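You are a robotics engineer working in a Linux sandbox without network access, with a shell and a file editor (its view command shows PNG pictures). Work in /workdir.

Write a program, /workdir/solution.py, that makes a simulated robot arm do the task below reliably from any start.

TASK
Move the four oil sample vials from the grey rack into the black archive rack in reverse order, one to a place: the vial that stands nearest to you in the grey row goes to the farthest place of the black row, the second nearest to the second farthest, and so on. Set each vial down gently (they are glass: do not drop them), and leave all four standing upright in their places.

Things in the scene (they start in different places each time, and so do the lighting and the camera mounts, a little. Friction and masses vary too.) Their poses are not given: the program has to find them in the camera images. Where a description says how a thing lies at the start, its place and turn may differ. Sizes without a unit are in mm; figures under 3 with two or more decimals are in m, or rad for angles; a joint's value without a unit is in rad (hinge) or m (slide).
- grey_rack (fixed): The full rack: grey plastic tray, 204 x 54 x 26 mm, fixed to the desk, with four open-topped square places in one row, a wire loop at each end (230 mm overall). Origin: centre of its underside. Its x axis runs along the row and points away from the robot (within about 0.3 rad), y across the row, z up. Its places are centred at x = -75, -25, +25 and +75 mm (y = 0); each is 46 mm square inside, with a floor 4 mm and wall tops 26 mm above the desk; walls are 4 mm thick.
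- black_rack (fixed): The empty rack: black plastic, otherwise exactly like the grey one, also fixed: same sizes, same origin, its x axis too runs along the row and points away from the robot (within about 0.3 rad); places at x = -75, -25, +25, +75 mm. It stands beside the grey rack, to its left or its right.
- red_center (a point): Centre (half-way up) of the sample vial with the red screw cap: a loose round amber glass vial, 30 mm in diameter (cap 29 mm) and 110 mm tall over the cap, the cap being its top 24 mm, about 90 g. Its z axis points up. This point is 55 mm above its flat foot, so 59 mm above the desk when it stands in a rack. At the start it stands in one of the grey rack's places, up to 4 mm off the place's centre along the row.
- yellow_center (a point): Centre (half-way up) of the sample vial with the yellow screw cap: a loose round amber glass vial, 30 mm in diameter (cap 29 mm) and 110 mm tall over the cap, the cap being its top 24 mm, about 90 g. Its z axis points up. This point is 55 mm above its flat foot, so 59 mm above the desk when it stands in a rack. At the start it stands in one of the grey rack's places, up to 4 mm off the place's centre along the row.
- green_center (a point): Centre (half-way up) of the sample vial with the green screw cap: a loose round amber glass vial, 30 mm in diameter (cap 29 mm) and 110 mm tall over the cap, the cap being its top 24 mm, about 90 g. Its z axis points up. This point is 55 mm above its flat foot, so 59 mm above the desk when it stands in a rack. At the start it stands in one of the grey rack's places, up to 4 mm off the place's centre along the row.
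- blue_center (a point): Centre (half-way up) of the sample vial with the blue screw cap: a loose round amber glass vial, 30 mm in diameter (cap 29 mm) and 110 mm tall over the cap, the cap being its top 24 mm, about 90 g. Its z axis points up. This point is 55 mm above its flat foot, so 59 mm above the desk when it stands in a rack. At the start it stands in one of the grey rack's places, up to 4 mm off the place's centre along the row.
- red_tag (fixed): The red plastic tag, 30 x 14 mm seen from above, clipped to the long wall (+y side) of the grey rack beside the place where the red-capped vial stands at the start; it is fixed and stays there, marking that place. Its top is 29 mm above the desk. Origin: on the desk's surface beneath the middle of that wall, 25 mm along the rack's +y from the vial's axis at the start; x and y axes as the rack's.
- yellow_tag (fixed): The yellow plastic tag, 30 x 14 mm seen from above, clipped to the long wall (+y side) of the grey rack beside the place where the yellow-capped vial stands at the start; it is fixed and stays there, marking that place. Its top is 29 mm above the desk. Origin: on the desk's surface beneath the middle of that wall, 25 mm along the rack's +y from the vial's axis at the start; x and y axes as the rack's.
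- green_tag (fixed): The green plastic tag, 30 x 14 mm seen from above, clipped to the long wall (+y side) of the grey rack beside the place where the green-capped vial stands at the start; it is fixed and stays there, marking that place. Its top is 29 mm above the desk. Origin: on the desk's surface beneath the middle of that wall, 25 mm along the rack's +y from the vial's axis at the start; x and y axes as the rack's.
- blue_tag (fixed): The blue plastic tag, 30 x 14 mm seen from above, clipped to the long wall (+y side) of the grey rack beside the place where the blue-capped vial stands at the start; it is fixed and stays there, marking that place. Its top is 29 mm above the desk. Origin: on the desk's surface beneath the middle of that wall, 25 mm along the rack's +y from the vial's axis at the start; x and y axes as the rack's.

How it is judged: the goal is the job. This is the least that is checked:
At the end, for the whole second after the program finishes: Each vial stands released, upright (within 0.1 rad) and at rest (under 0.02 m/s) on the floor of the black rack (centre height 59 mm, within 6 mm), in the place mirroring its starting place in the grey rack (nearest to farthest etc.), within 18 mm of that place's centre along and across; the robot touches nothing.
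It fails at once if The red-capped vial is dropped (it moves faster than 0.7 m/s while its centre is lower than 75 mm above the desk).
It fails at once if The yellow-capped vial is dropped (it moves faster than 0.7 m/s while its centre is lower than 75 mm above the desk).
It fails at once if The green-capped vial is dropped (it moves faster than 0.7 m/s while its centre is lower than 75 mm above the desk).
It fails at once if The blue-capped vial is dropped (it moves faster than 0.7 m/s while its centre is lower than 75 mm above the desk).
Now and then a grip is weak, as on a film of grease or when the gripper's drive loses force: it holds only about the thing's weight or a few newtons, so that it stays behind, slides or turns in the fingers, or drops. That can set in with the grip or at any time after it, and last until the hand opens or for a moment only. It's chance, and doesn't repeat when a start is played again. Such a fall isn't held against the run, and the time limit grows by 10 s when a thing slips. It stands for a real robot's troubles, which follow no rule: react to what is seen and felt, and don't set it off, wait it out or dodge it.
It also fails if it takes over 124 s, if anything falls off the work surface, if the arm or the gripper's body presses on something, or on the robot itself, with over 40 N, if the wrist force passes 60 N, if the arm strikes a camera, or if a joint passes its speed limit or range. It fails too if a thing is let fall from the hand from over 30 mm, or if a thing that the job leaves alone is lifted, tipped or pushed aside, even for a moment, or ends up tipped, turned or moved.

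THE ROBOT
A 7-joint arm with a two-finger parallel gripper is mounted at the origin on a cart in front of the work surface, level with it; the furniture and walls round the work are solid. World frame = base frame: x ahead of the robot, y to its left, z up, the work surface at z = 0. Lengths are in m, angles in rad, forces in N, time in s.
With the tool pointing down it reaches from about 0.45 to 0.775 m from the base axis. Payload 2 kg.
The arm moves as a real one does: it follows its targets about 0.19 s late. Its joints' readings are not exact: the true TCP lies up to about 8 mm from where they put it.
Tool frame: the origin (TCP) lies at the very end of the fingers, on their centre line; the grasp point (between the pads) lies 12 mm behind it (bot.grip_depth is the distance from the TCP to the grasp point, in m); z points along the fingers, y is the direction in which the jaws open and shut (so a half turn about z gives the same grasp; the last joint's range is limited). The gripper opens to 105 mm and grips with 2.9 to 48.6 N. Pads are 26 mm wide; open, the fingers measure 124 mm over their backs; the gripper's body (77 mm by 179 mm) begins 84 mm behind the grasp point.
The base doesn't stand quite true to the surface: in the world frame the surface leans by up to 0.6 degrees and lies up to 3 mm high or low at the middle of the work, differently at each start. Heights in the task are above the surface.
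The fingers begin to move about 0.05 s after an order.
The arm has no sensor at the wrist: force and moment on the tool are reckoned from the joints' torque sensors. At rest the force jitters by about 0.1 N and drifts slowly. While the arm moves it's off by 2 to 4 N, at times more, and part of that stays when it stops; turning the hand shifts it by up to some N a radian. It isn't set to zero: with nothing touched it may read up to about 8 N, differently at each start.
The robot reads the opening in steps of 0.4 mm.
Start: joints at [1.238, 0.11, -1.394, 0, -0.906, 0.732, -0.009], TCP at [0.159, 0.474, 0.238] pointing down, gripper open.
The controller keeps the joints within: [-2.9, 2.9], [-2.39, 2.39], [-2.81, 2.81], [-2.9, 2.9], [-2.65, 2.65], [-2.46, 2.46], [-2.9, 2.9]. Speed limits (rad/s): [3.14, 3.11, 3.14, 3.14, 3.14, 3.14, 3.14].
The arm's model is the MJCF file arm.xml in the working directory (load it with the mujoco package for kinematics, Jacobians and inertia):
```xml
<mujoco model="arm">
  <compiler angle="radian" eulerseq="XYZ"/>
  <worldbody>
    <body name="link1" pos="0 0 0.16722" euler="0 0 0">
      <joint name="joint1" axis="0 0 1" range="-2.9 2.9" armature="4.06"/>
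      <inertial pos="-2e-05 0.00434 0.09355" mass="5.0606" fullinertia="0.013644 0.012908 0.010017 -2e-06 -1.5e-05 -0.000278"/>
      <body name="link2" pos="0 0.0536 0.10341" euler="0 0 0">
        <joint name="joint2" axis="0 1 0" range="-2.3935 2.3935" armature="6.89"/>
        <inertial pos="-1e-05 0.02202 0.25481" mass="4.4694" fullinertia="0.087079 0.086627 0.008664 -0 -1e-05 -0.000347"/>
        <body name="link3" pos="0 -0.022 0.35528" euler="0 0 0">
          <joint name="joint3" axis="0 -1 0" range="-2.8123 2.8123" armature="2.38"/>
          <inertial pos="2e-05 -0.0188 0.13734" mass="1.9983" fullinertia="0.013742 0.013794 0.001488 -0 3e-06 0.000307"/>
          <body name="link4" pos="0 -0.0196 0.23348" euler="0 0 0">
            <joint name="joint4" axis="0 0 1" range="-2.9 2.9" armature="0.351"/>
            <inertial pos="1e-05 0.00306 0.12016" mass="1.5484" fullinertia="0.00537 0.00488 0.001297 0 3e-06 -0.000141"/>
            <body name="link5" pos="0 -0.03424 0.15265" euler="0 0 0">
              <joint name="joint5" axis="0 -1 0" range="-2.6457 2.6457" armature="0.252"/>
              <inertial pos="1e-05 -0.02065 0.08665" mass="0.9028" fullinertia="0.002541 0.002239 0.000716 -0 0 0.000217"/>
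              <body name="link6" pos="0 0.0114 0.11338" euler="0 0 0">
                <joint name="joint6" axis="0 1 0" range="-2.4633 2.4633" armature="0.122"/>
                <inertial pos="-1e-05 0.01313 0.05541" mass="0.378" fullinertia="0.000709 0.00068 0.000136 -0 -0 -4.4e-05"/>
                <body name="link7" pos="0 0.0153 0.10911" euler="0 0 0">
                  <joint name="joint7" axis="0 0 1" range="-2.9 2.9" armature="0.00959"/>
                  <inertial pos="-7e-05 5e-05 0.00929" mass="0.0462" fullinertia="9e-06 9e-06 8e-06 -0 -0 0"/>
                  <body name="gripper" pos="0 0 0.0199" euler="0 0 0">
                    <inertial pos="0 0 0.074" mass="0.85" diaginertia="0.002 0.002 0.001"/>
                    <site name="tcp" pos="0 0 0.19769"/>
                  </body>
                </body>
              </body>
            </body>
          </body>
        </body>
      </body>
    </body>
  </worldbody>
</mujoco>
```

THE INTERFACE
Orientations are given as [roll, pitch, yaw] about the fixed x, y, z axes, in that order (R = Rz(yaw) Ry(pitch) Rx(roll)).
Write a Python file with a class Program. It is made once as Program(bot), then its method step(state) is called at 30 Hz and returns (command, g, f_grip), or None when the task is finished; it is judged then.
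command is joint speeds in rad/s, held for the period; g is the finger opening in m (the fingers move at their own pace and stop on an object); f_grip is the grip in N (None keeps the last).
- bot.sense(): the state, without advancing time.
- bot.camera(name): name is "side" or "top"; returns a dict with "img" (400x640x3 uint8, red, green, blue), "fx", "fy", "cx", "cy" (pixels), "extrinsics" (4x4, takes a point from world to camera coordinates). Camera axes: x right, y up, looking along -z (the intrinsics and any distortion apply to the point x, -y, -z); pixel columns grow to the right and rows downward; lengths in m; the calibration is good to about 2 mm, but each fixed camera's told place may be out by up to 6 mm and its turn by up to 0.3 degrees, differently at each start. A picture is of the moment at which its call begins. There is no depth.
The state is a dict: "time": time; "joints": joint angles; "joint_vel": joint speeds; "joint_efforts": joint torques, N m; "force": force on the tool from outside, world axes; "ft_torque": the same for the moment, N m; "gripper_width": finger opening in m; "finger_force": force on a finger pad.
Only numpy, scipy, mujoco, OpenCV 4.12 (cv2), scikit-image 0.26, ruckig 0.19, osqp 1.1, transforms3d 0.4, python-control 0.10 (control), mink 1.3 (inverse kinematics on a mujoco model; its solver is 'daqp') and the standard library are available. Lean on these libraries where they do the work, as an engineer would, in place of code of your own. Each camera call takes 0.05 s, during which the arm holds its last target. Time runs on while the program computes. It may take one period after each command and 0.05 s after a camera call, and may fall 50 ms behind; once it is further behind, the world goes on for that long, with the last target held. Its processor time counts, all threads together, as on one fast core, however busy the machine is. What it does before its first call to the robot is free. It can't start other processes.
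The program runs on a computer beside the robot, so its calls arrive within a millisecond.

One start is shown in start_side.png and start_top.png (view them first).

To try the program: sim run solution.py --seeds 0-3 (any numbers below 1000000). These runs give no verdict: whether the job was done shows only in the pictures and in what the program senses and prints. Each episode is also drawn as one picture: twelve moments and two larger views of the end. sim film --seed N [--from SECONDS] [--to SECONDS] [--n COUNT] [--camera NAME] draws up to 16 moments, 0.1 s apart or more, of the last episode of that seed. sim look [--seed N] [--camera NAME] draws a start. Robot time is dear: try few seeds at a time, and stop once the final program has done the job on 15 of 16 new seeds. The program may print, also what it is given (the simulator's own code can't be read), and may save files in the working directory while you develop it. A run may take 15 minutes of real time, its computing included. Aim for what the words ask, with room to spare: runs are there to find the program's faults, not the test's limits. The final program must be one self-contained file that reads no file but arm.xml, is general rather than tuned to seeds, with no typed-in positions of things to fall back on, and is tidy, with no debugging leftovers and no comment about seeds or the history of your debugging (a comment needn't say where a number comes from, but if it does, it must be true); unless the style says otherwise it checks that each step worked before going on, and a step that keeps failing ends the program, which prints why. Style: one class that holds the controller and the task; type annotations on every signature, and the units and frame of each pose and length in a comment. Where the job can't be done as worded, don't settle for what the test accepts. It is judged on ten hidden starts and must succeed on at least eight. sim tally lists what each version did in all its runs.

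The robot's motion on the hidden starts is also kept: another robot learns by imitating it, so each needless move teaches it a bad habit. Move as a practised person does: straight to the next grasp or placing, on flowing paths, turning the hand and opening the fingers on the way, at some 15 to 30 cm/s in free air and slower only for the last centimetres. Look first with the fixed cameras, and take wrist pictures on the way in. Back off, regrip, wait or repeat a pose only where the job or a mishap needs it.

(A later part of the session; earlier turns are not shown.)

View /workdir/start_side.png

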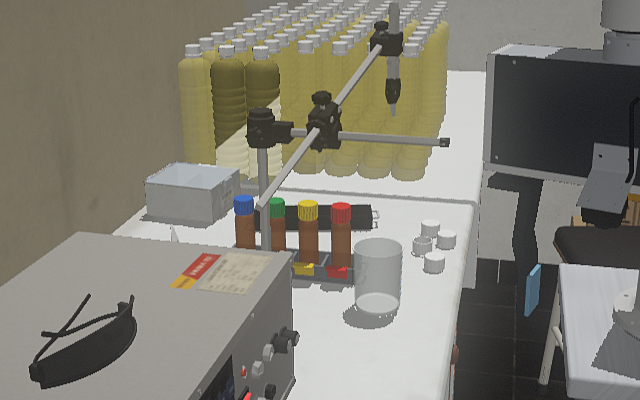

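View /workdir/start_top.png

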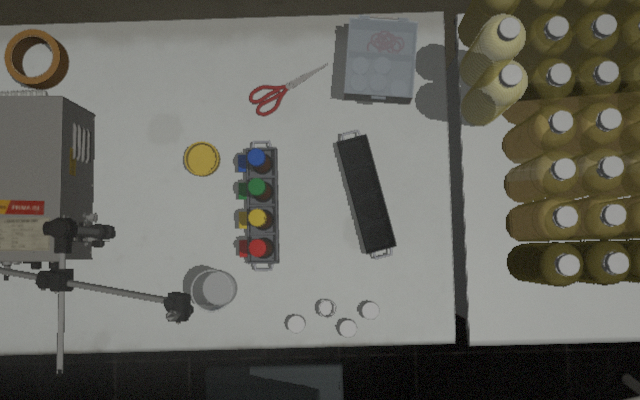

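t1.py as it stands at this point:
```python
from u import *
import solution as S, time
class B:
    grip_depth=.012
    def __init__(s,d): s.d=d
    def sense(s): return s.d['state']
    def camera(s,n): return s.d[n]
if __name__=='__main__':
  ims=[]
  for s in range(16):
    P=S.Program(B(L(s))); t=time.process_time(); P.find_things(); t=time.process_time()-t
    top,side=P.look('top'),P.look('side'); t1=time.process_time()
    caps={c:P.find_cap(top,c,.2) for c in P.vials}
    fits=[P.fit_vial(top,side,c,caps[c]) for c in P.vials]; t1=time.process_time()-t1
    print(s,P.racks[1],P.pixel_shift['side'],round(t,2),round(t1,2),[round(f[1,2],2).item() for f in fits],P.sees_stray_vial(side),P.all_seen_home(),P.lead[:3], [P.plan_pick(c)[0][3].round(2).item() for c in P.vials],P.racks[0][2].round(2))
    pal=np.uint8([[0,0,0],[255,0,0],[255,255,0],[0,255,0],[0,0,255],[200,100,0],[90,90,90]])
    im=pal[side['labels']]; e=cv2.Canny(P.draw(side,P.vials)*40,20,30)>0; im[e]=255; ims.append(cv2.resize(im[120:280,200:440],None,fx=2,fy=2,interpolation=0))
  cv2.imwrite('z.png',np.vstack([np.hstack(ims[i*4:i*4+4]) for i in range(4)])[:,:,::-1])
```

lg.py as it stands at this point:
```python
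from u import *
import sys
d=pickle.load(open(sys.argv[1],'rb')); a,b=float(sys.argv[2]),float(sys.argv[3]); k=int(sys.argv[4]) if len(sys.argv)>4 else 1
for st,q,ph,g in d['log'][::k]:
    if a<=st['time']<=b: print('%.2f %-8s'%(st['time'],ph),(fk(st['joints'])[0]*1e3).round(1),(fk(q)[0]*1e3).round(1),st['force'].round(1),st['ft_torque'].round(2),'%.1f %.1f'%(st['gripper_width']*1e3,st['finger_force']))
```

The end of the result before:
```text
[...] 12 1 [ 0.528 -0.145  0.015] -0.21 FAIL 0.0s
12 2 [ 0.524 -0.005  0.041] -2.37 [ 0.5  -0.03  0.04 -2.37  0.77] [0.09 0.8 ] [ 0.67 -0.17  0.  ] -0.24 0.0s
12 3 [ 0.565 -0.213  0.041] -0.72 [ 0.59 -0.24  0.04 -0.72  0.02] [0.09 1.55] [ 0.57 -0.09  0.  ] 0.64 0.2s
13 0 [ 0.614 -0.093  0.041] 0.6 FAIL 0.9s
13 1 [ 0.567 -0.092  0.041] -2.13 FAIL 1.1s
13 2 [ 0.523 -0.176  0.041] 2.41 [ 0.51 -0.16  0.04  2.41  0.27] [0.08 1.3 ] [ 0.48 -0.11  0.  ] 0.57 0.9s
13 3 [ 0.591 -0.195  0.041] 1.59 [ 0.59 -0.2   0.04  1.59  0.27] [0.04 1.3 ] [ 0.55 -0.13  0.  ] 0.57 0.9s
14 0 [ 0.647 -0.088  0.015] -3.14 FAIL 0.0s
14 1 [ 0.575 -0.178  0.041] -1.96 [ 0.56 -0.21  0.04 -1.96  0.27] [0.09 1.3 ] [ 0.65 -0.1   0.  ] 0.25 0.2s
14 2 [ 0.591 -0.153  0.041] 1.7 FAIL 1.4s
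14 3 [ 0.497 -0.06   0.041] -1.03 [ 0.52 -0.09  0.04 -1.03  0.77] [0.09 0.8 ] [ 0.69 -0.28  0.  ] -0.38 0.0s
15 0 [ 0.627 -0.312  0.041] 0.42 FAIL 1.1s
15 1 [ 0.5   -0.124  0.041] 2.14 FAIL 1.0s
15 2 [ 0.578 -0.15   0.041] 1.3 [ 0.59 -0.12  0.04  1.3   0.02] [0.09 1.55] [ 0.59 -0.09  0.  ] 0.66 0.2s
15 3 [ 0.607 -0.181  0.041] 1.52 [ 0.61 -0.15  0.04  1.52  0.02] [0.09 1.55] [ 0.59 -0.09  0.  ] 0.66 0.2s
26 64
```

```bash
cd /workdir; cat > tail.py <<'E'

import pickle, os, time
Base=Program
class Bot:
    def __init__(s,b): s.b=b; s.pics=[]; s.grip_depth=b.grip_depth
    def sense(s): return s.b.sense()
    def camera(s,n):
        st=s.b.sense(); c=s.b.camera(n); s.pics.append((n,dict(st),c)); return c
def traced(name):
    def f(s,*a):
        s.phase=name; r=yield from getattr(Base,name)(s,*a)
        if r is False or name=='survey' or s.verbose: print('  t=%.1f'%s.state['time'],name,a[:1],r,s.hand(),'w %.1f'%(s.state['gripper_width']*1e3))
        if name=='survey': print({c:(v[0].round(3).tolist(),v[1].round(2).tolist()) for c,v in s.vials.items()})
        return r
    return f
class Program(Base):
    verbose=False
    def __init__(s,bot):
        np.set_printoptions(precision=3,suppress=True,linewidth=160)
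        s.log=[]; s.phase=''; super().__init__(Bot(bot))
    pick=traced('pick'); carry=traced('carry'); set_down=traced('set_down'); survey=traced('survey')
    def see_hold(s,c,h):
        r=super().see_hold(c,h)
        if r!=h: print('  hold',c,'%.1f'%s.state['time'],np.array(h),np.array(r))
        return r
    def plan_rescue(s,c):
        r=super().plan_rescue(c); print('  rescue',r); s.verbose=True; return r
    def fault(s,st): return st,None
    def step(s,st):
        seen,g=s.fault(st)
        r=super().step(seen); s.log.append((dict(st),s.target.copy(),s.phase,s.opening))
        if r is None:
            os.makedirs('logs',exist_ok=True); n='logs/%d.pkl'%(time.time()*1000%1e9)
            L=s.log; weak=[(round(a[0]['time'],1),round(a[0]['finger_force'],1)) for a,b in zip(L,L[1:]) if a[2] in('carry','set_down') and a[3]==0 and a[0]['finger_force']<15]
            gaps=[round(b[0]['time']-a[0]['time'],2) for a,b in zip(L,L[1:]) if b[0]['time']-a[0]['time']>.09]
            print(n,'offset',s.offset[:2],'weak',weak[:1],weak[-1:],min([w[1] for w in weak],default=''),'gaps',gaps)
            pickle.dump(dict(log=s.log,pics=s.bot.pics,offset=s.offset,goals=s.goals),open(n,'wb'))
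        elif g is not None: r=(r[0],*g)
        return r
E
cat solution.py tail.py > dev.py; sim run dev.py --seeds 3-8
```

```text
seed 3: ran (28.15 s)
  peaks (forces smoothed over 0.04 s; joint_speed as a share of its limit): {'wrist_N': 15.16, 'joint_speed': 0.25}
  printed:
    All four vials stand in their places.
    logs/222038812.pkl offset [-0.001  0.006] weak [(7.5, 12.1)] [(9.0, 10.3)] 10.3 gaps [0.13]
seed 4: ran (25.62 s)
  peaks (forces smoothed over 0.04 s; joint_speed as a share of its limit): {'wrist_N': 9.48, 'joint_speed': 0.32}
  printed:
      hold green 12.1 [0.066 0.   ] [0.07 0.04]
    All four vials stand in their places.
    logs/222035450.pkl offset [0.003 0.001] weak [] []  gaps [0.13]
seed 5: ran (25.78 s)
  peaks (forces smoothed over 0.04 s; joint_speed as a share of its limit): {'wrist_N': 13.62, 'joint_speed': 0.27}
  printed:
      hold yellow 16.8 [0.066 0.   ] [0.074 0.04 ]
    All four vials stand in their places.
    logs/222035960.pkl offset [0.    0.002] weak [(17.8, 14.9)] [(17.9, 7.3)] 7.3 gaps [0.13]
seed 6: ran (27.22 s)
  peaks (forces smoothed over 0.04 s; joint_speed as a share of its limit): {'wrist_N': 10.17, 'joint_speed': 0.31}
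  printed:
      hold yellow 12.8 [0.066 0.   ] [0.07 0.04]
      hold blue 18.1 [0.066 0.   ] [0.07 0.04]
    All four vials stand in their places.
    logs/222034989.pkl offset [-0.001  0.003] weak [] []  gaps [0.13]
seed 7: ran (26.18 s)
  peaks (forces smoothed over 0.04 s; joint_speed as a share of its limit): {'wrist_N': 11.78, 'joint_speed': 0.28}
  printed:
    All four vials stand in their places.
    logs/222064465.pkl offset [0.    0.004] weak [] []  gaps [0.13]
seed 8: ran (26.95 s)
  peaks (forces smoothed over 0.04 s; joint_speed as a share of its limit): {'wrist_N': 11.8, 'joint_speed': 0.31}
  printed:
      hold green 17.9 [0.066 0.   ] [0.074 0.   ]
    All four vials stand in their places.
    logs/222083786.pkl offset [-0.001  0.005] weak [] []  gaps [0.13]
seed 3 drawn, picture: /workdir/pics/film_28_3.png
seed 4 drawn, picture: /workdir/pics/film_28_4.png
seed 5 drawn, picture: /workdir/pics/film_28_5.png
seed 6 drawn, picture: /workdir/pics/film_28_6.png
seed 7 drawn, picture: /workdir/pics/film_28_7.png
seed 8 drawn, picture: /workdir/pics/film_28_8.png
6 run
```

```bash
cd /workdir; cat > ends.py <<'E'
import cv2,sys,numpy as np
I=[]
for f in sys.argv[1:]:
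    im=cv2.imread(f); h=im.shape[0]; a=np.hstack([im[h-400:h-100,130:460],im[h-330:h-110,770:1012].repeat(1,0)[:0] if 0 else cv2.resize(im[h-330:h-110,760:1002],(330,300))]); cv2.putText(a,f[10:-4],(5,20),0,.7,(0,0,255),2); I.append(a)
while len(I)%3: I.append(I[0]*0)
cv2.imwrite('ends.png',np.vstack([np.hstack(I[i:i+3]) for i in range(0,len(I),3)]))
E
python ends.py pics/film_28_*; cat > t3.py <<'E'
from t1 import *
import sys
ims=[]
for f in sys.argv[1:]:
  d=pickle.load(open(f,'rb')); pics=d['pics']
  b=B({'state':d['log'][0][0],'top':pics[0][2],'side':pics[1][2]}); P=S.Program(b); P.find_things(); P.offset=d['offset']
  b.d['top']=pics[-2][2]; top=P.look('top'); e=[]
  for c in P.vials:
    try: e.append((P.find_cap(top,c,.8)-P.goals[c])[:2]*1e3)
    except RuntimeError: pass
  print(f,np.round(e,1).tolist())
  r=[]
  for (n,st,c),col in zip(pics[4::2],P.vials):
    b.d['side']=c; P.state=st; side=P.look('side'); v=P.held_vial(S.PLAIN_HOLD); im=c['img'].copy(); u,w=P.project(side,v[0]).astype(int)
    im=cv2.resize(im,None,fx=4,fy=4,interpolation=cv2.INTER_CUBIC)
    for o,l in P.outlines(side,col,v): cv2.polylines(im,[o*4+2],True,(0,255,255))
    r.append(im[4*w-330:4*w+90,4*u-110:4*u+110])
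  ims.append(np.hstack(r))
cv2.imwrite('z.png',np.vstack([np.hstack(ims[i:i+2]) for i in range(0,len(ims)-1,2)])[:,:,::-1])
E
python t3.py logs/2220*; python lg.py logs/222038812.pkl 4 11 3
```

View /workdir/ends.png

View /workdir/z.png

```text
logs/222034989.pkl [[2.1, -1.6], [2.5, -1.3]]
logs/222035450.pkl [[1.2, -1.0], [1.9, -0.7]]
logs/222035960.pkl [[2.5, -1.8], [1.1, -1.2]]
logs/222038812.pkl [[1.5, -1.7], [0.4, -0.8]]
logs/222064465.pkl [[3.7, 1.4], [2.5, 2.1]]
logs/222083786.pkl [[1.3, -0.6], [1.4, -0.1], [1.1, 1.9]]
4.00          [ 459.1 -275.8  302.4] [ 453.5 -301.4  240.5] [ 2.5 -1.5  1. ] [-0.08 -0.13  0.01] 56.1 0.0
4.10          [ 458.4 -287.9  275.5] [ 450.1 -309.   213.9] [ 0.4 -2.1  2.6] [-0.1   0.07  0.08] 56.1 0.0
4.20          [ 456.4 -298.   247.9] [ 446.7 -314.2  189.6] [ 1.1 -1.1  1.3] [-0.05 -0.01  0.01] 56.1 0.0
4.30          [ 453.4 -305.9  221.9] [ 445.1 -316.   171.8] [ 0.7 -1.9  0.9] [-0.12  0.01  0.05] 56.1 0.0
4.40 pick     [ 450.5 -311.3  198.7] [ 445.  -316.2  158.1] [-0.6 -2.7  1.1] [-0.15  0.11  0.1 ] 56.1 0.0
4.55 pick     [ 449.  -315.1  174. ] [ 445.  -316.   144.9] [ 0.5 -2.3  1.1] [-0.12  0.03  0.07] 56.1 0.0
4.65 pick     [ 449.2 -316.1  162.3] [ 444.9 -315.3  132. ] [ 0.2 -0.4  0.9] [-0.01  0.03  0.  ] 56.1 0.0
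4.75 pick     [ 449.2 -316.2  149.9] [ 444.8 -314.4  119.4] [ 0.8 -1.5  0.5] [-0.09 -0.02  0.04] 56.1 0.0
4.85 pick     [ 448.9 -316.   137.1] [ 444.7 -313.5  106.8] [ 0.6 -0.8  1.8] [-0.01  0.05  0.01] 56.1 0.0
4.95 pick     [ 448.5 -315.7  124.5] [ 444.6 -312.5   94.2] [ 0.  -2.2  0.4] [-0.14  0.01  0.07] 56.1 0.0
5.05 pick     [ 448.1 -315.4  111.9] [ 444.5 -311.6   81.6] [ 2.  -2.   0.2] [-0.13 -0.11  0.04] 56.1 0.0
5.15 pick     [ 447.8 -315.2   99.8] [ 444.4 -310.7   69.3] [ 1.4 -2.1  0.3] [-0.12 -0.08  0.05] 56.1 0.0
5.25 pick     [ 447.7 -315.1   88.7] [ 444.3 -310.    60.9] [ 0.9 -0.6  0.1] [-0.04 -0.03  0.01] 56.1 0.0
5.35 pick     [ 447.6 -315.    78.9] [ 444.3 -309.8   58.6] [ 1.2 -1.7  0.1] [-0.1  -0.04  0.05] 56.1 0.0
5.45 pick     [ 447.2 -314.7   71.4] [ 444.3 -309.8   58.5] [ 2.  -2.4  0.9] [-0.14 -0.08  0.06] 56.1 0.0
5.60 pick     [ 446.1 -313.9   64.4] [ 444.3 -309.8   58.5] [ 2.2 -2.3  0.5] [-0.14 -0.11  0.04] 56.1 0.0
5.70 pick     [ 445.2 -312.4   61. ] [ 444.3 -309.8   58.5] [ 2.5 -2.   1. ] [-0.11 -0.11  0.02] 56.1 0.0
5.80 pick     [ 444.5 -311.    58.6] [ 444.3 -309.8   59.1] [ 2.9 -2.5  1. ] [-0.14 -0.13  0.04] 52.2 0.0
5.90 pick     [ 444.5 -310.4   58.5] [ 444.3 -309.8   60.2] [ 2.7 -2.4  0.7] [-0.14 -0.14  0.05] 37.3 0.0
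6.00 carry    [ 444.6 -310.2   59.5] [ 444.3 -309.8   60.6] [ 2.6 -2.1 -0.7] [-0.14 -0.15  0.03] 29.5 20.0
6.10 carry    [ 444.7 -310.1   60.3] [ 444.3 -309.8   62.9] [ 2.5 -1.6 -0.9] [-0.1  -0.14  0.02] 29.5 20.0
6.20 carry    [ 444.6 -310.    61.4] [ 444.3 -309.8   71.3] [ 2.5 -1.5 -1. ] [-0.11 -0.14  0.02] 29.5 20.0
6.30 carry    [ 444.1 -309.7   64.5] [ 444.3 -309.8   83.6] [ 3.1 -2.3 -0.6] [-0.13 -0.17  0.03] 29.5 20.0
6.40 carry    [ 441.9 -308.1   70.2] [ 444.6 -308.5   95.1] [ 1.2 -1.2 -2.1] [-0.07 -0.06  0.02] 29.5 20.0
6.50 carry    [ 443.2 -308.8   80.7] [ 446.6 -300.3  101.4] [ 0.8 -1.2 -1.2] [-0.08 -0.04  0.03] 29.5 20.0
6.60 carry    [ 446.1 -307.6   92.4] [ 451.1 -285.7  102.5] [ 1.3 -1.8  0.1] [-0.12 -0.05  0.03] 29.5 20.0
6.70 carry    [ 448.8 -299.8   99.5] [ 457.2 -270.1  102.5] [ 0.2 -2.5 -0.3] [-0.16  0.03  0.07] 29.5 20.0
6.80 carry    [ 454.9 -288.3  104.5] [ 464.5 -255.1  102.5] [-0.  -3.  -0.9] [-0.21 -0.01  0.1 ] 29.5 20.0
6.90 carry    [ 459.9 -273.   105.4] [ 473.  -240.7  102.5] [ 0.1 -2.1 -0.9] [-0.13  0.01  0.07] 29.5 20.0
7.00 carry    [ 466.1 -257.7  105.3] [ 482.6 -226.9  102.5] [-0.3 -3.2  0.4] [-0.16  0.09  0.12] 29.5 20.0
7.10 carry    [ 473.5 -242.9  105.3] [ 493.  -213.8  102.5] [ 0.2 -4.3 -1. ] [-0.27 -0.01  0.16] 29.5 20.0
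7.20 carry    [ 481.3 -228.4  105.4] [ 504.3 -201.5  102.5] [ 1.2 -2.4 -0.4] [-0.13 -0.02  0.07] 29.5 20.0
7.30 carry    [ 491.7 -215.4  105.9] [ 516.5 -190.   102.5] [-0.2 -2.9 -1.6] [-0.2  -0.03  0.11] 29.5 20.0
7.40 carry    [ 501.4 -202.4  105.8] [ 529.3 -179.3  102.5] [-0.2 -2.3 -1. ] [-0.15  0.03  0.1 ] 29.5 20.0
7.50 carry    [ 512.9 -190.6  105.7] [ 543.  -169.6  102.5] [ 0.6 -3.1 -1.6] [-0.2  -0.05  0.11] 29.5 10.7
7.60 carry    [ 526.1 -180.2  105.7] [ 557.3 -161.   102.5] [ 0.7 -3.  -0.4] [-0.18 -0.01  0.1 ] 29.5 10.3
7.70 carry    [ 540.7 -171.   105. ] [ 572.3 -153.6  102.5] [ 0.8 -2.1 -0.1] [-0.11 -0.01  0.07] 29.5 10.3
7.80 carry    [ 554.8 -162.3  104.4] [ 586.5 -147.9  101.8] [ 0.4 -2.3 -1.5] [-0.14 -0.03  0.08] 29.5 10.3
7.95 set_down [ 575.6 -152.   104. ] [ 594.4 -145.2   97.8] [ 1.4 -2.  -0.4] [-0.11 -0.09  0.08] 29.5 10.3
8.05 set_down [ 585.3 -148.2  102.4] [ 595.8 -144.8   90.6] [ 0.6 -2.2  0.1] [-0.12 -0.01  0.07] 29.5 10.3
8.15 set_down [ 591.9 -146.2   98.2] [ 595.8 -144.8   82.6] [ 0.5 -2.3 -0.9] [-0.14 -0.03  0.09] 29.5 10.3
8.25 set_down [ 594.9 -145.5   92.3] [ 595.8 -144.8   74.8] [ 0.5 -2.3 -1.2] [-0.13 -0.02  0.09] 29.5 10.3
8.35 set_down [ 597.6 -145.8   87.3] [ 595.8 -144.8   68. ] [ 1.2 -2.7  0.2] [-0.15 -0.06  0.09] 29.5 10.3
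8.45 set_down [ 597.  -145.5   79.2] [ 595.8 -144.8   64.2] [ 0.3 -2.5 -0.7] [-0.15 -0.    0.09] 29.5 10.3
8.55 set_down [ 596.1 -145.1   71.6] [ 595.8 -144.8   62.2] [ 0.4 -1.9 -1.7] [-0.13 -0.04  0.06] 29.5 10.3
8.65 set_down [ 596.  -145.    66.9] [ 595.8 -144.8   60.5] [ 1.4 -1.3 -1.4] [-0.08 -0.09  0.02] 29.5 10.3
8.75 set_down [ 596.8 -145.1   64.1] [ 595.8 -144.8   58.7] [ 0.4 -0.5 -0.8] [-0.02  0.01  0.  ] 29.5 10.3
8.85 set_down [ 597.6 -145.2   62. ] [ 595.8 -144.8   56.9] [ 0.7 -0.7 -0.9] [-0.05 -0.03  0.02] 29.5 10.3
8.95 set_down [ 597.7 -145.3   60.4] [ 595.8 -144.8   55.1] [ 0.8 -0.9  1.4] [-0.09 -0.03  0.01] 29.5 10.3
9.05 set_down [ 597.5 -145.3   58.8] [ 597.5 -145.3   58.8] [ 0.6 -1.5 10.3] [-0.12  0.04  0.02] 29.5 20.0
9.15 set_down [ 597.9 -145.3   58.1] [ 597.5 -145.3   58.8] [ 0.4 -1.3  0.3] [-0.08  0.01  0.03] 33.0 0.0
9.25 pick     [ 597.1 -145.1   57.2] [ 597.5 -145.3   59.3] [ 0.3 -1.3  0.6] [-0.07  0.02  0.04] 48.3 0.0
9.35 pick     [ 597.2 -145.1   57.1] [ 597.5 -145.3   65.7] [ 0.2 -1.2  0.7] [-0.06  0.01  0.05] 55.0 0.0
9.45 pick     [ 596.2 -144.9   57.5] [ 597.5 -145.3   81.4] [ 0.2 -1.4 -0.1] [-0.08  0.01  0.05] 55.7 0.0
9.55 pick     [ 594.5 -144.5   62.7] [ 597.5 -145.3  100.6] [ 0.6 -1.5 -1.1] [-0.09 -0.01  0.04] 56.1 0.0
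9.65 pick     [ 595.6 -144.7   77.8] [ 597.5 -145.4  119.9] [ 0.8 -1.9 -1.8] [-0.14 -0.09  0.05] 56.1 0.0
9.75 pick     [ 597.7 -145.2   98.1] [ 594.8 -149.7  135.6] [ 1.1 -2.6 -0.4] [-0.17 -0.08  0.09] 56.1 0.0
9.85 pick     [ 598.4 -145.4  117.5] [ 585.3 -165.2  142. ] [ 0.5 -1.8 -1. ] [-0.15 -0.09  0.06] 56.1 0.0
9.95 pick     [ 595.9 -149.   131.8] [ 571.5 -187.8  142.5] [ 2.2 -0.2  1.7] [ 0.03 -0.12  0.02] 56.1 0.0
10.05 pick     [ 586.7 -163.4  139.9] [ 557.3 -211.   142.5] [ 1.3 -0.1 -0.5] [-0.   -0.1   0.02] 56.1 0.0
10.15 pick     [ 576.3 -184.4  145.6] [ 543.1 -234.2  142.5] [ 1.6 -2.1  1.3] [-0.12 -0.06  0.06] 56.1 0.0
10.25 pick     [ 563.  -206.7  147. ] [ 528.9 -257.4  142.5] [ 1.1 -2.7 -0.5] [-0.18 -0.07  0.09] 56.1 0.0
10.35 pick     [ 548.9 -229.6  147.2] [ 514.8 -280.5  142.4] [ 0.9 -1.8 -0.6] [-0.12 -0.08  0.06] 56.1 0.0
10.45 pick     [ 534.9 -252.8  147.3] [ 503.3 -299.4  140.1] [-0.3 -0.8  0.6] [-0.05  0.04  0.04] 56.1 0.0
10.55 pick     [ 521.5 -275.1  146.9] [ 498.6 -307.   131.7] [ 1.6 -1.1 -0.4] [-0.09 -0.12 -0.01] 56.1 0.0
10.65 pick     [ 511.2 -292.6  144.3] [ 498.2 -307.7  119.4] [ 1.  -1.9 -1. ] [-0.16 -0.09  0.02] 56.1 0.0
10.75 pick     [ 505.6 -302.4  138.6] [ 498.2 -307.7  106.8] [ 2.2 -2.8  0.6] [-0.19 -0.12  0.04] 56.1 0.0
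10.85 pick     [ 500.7 -304.7  126. ] [ 498.2 -307.7   94.2] [ 0.5 -1.3  2. ] [-0.05  0.06  0.03] 56.1 0.0
10.95 pick     [ 499.2 -305.7  111.3] [ 498.2 -307.7   81.6] [ 0.7 -1.3  0.2] [-0.09 -0.01  0.04] 56.1 0.0
```

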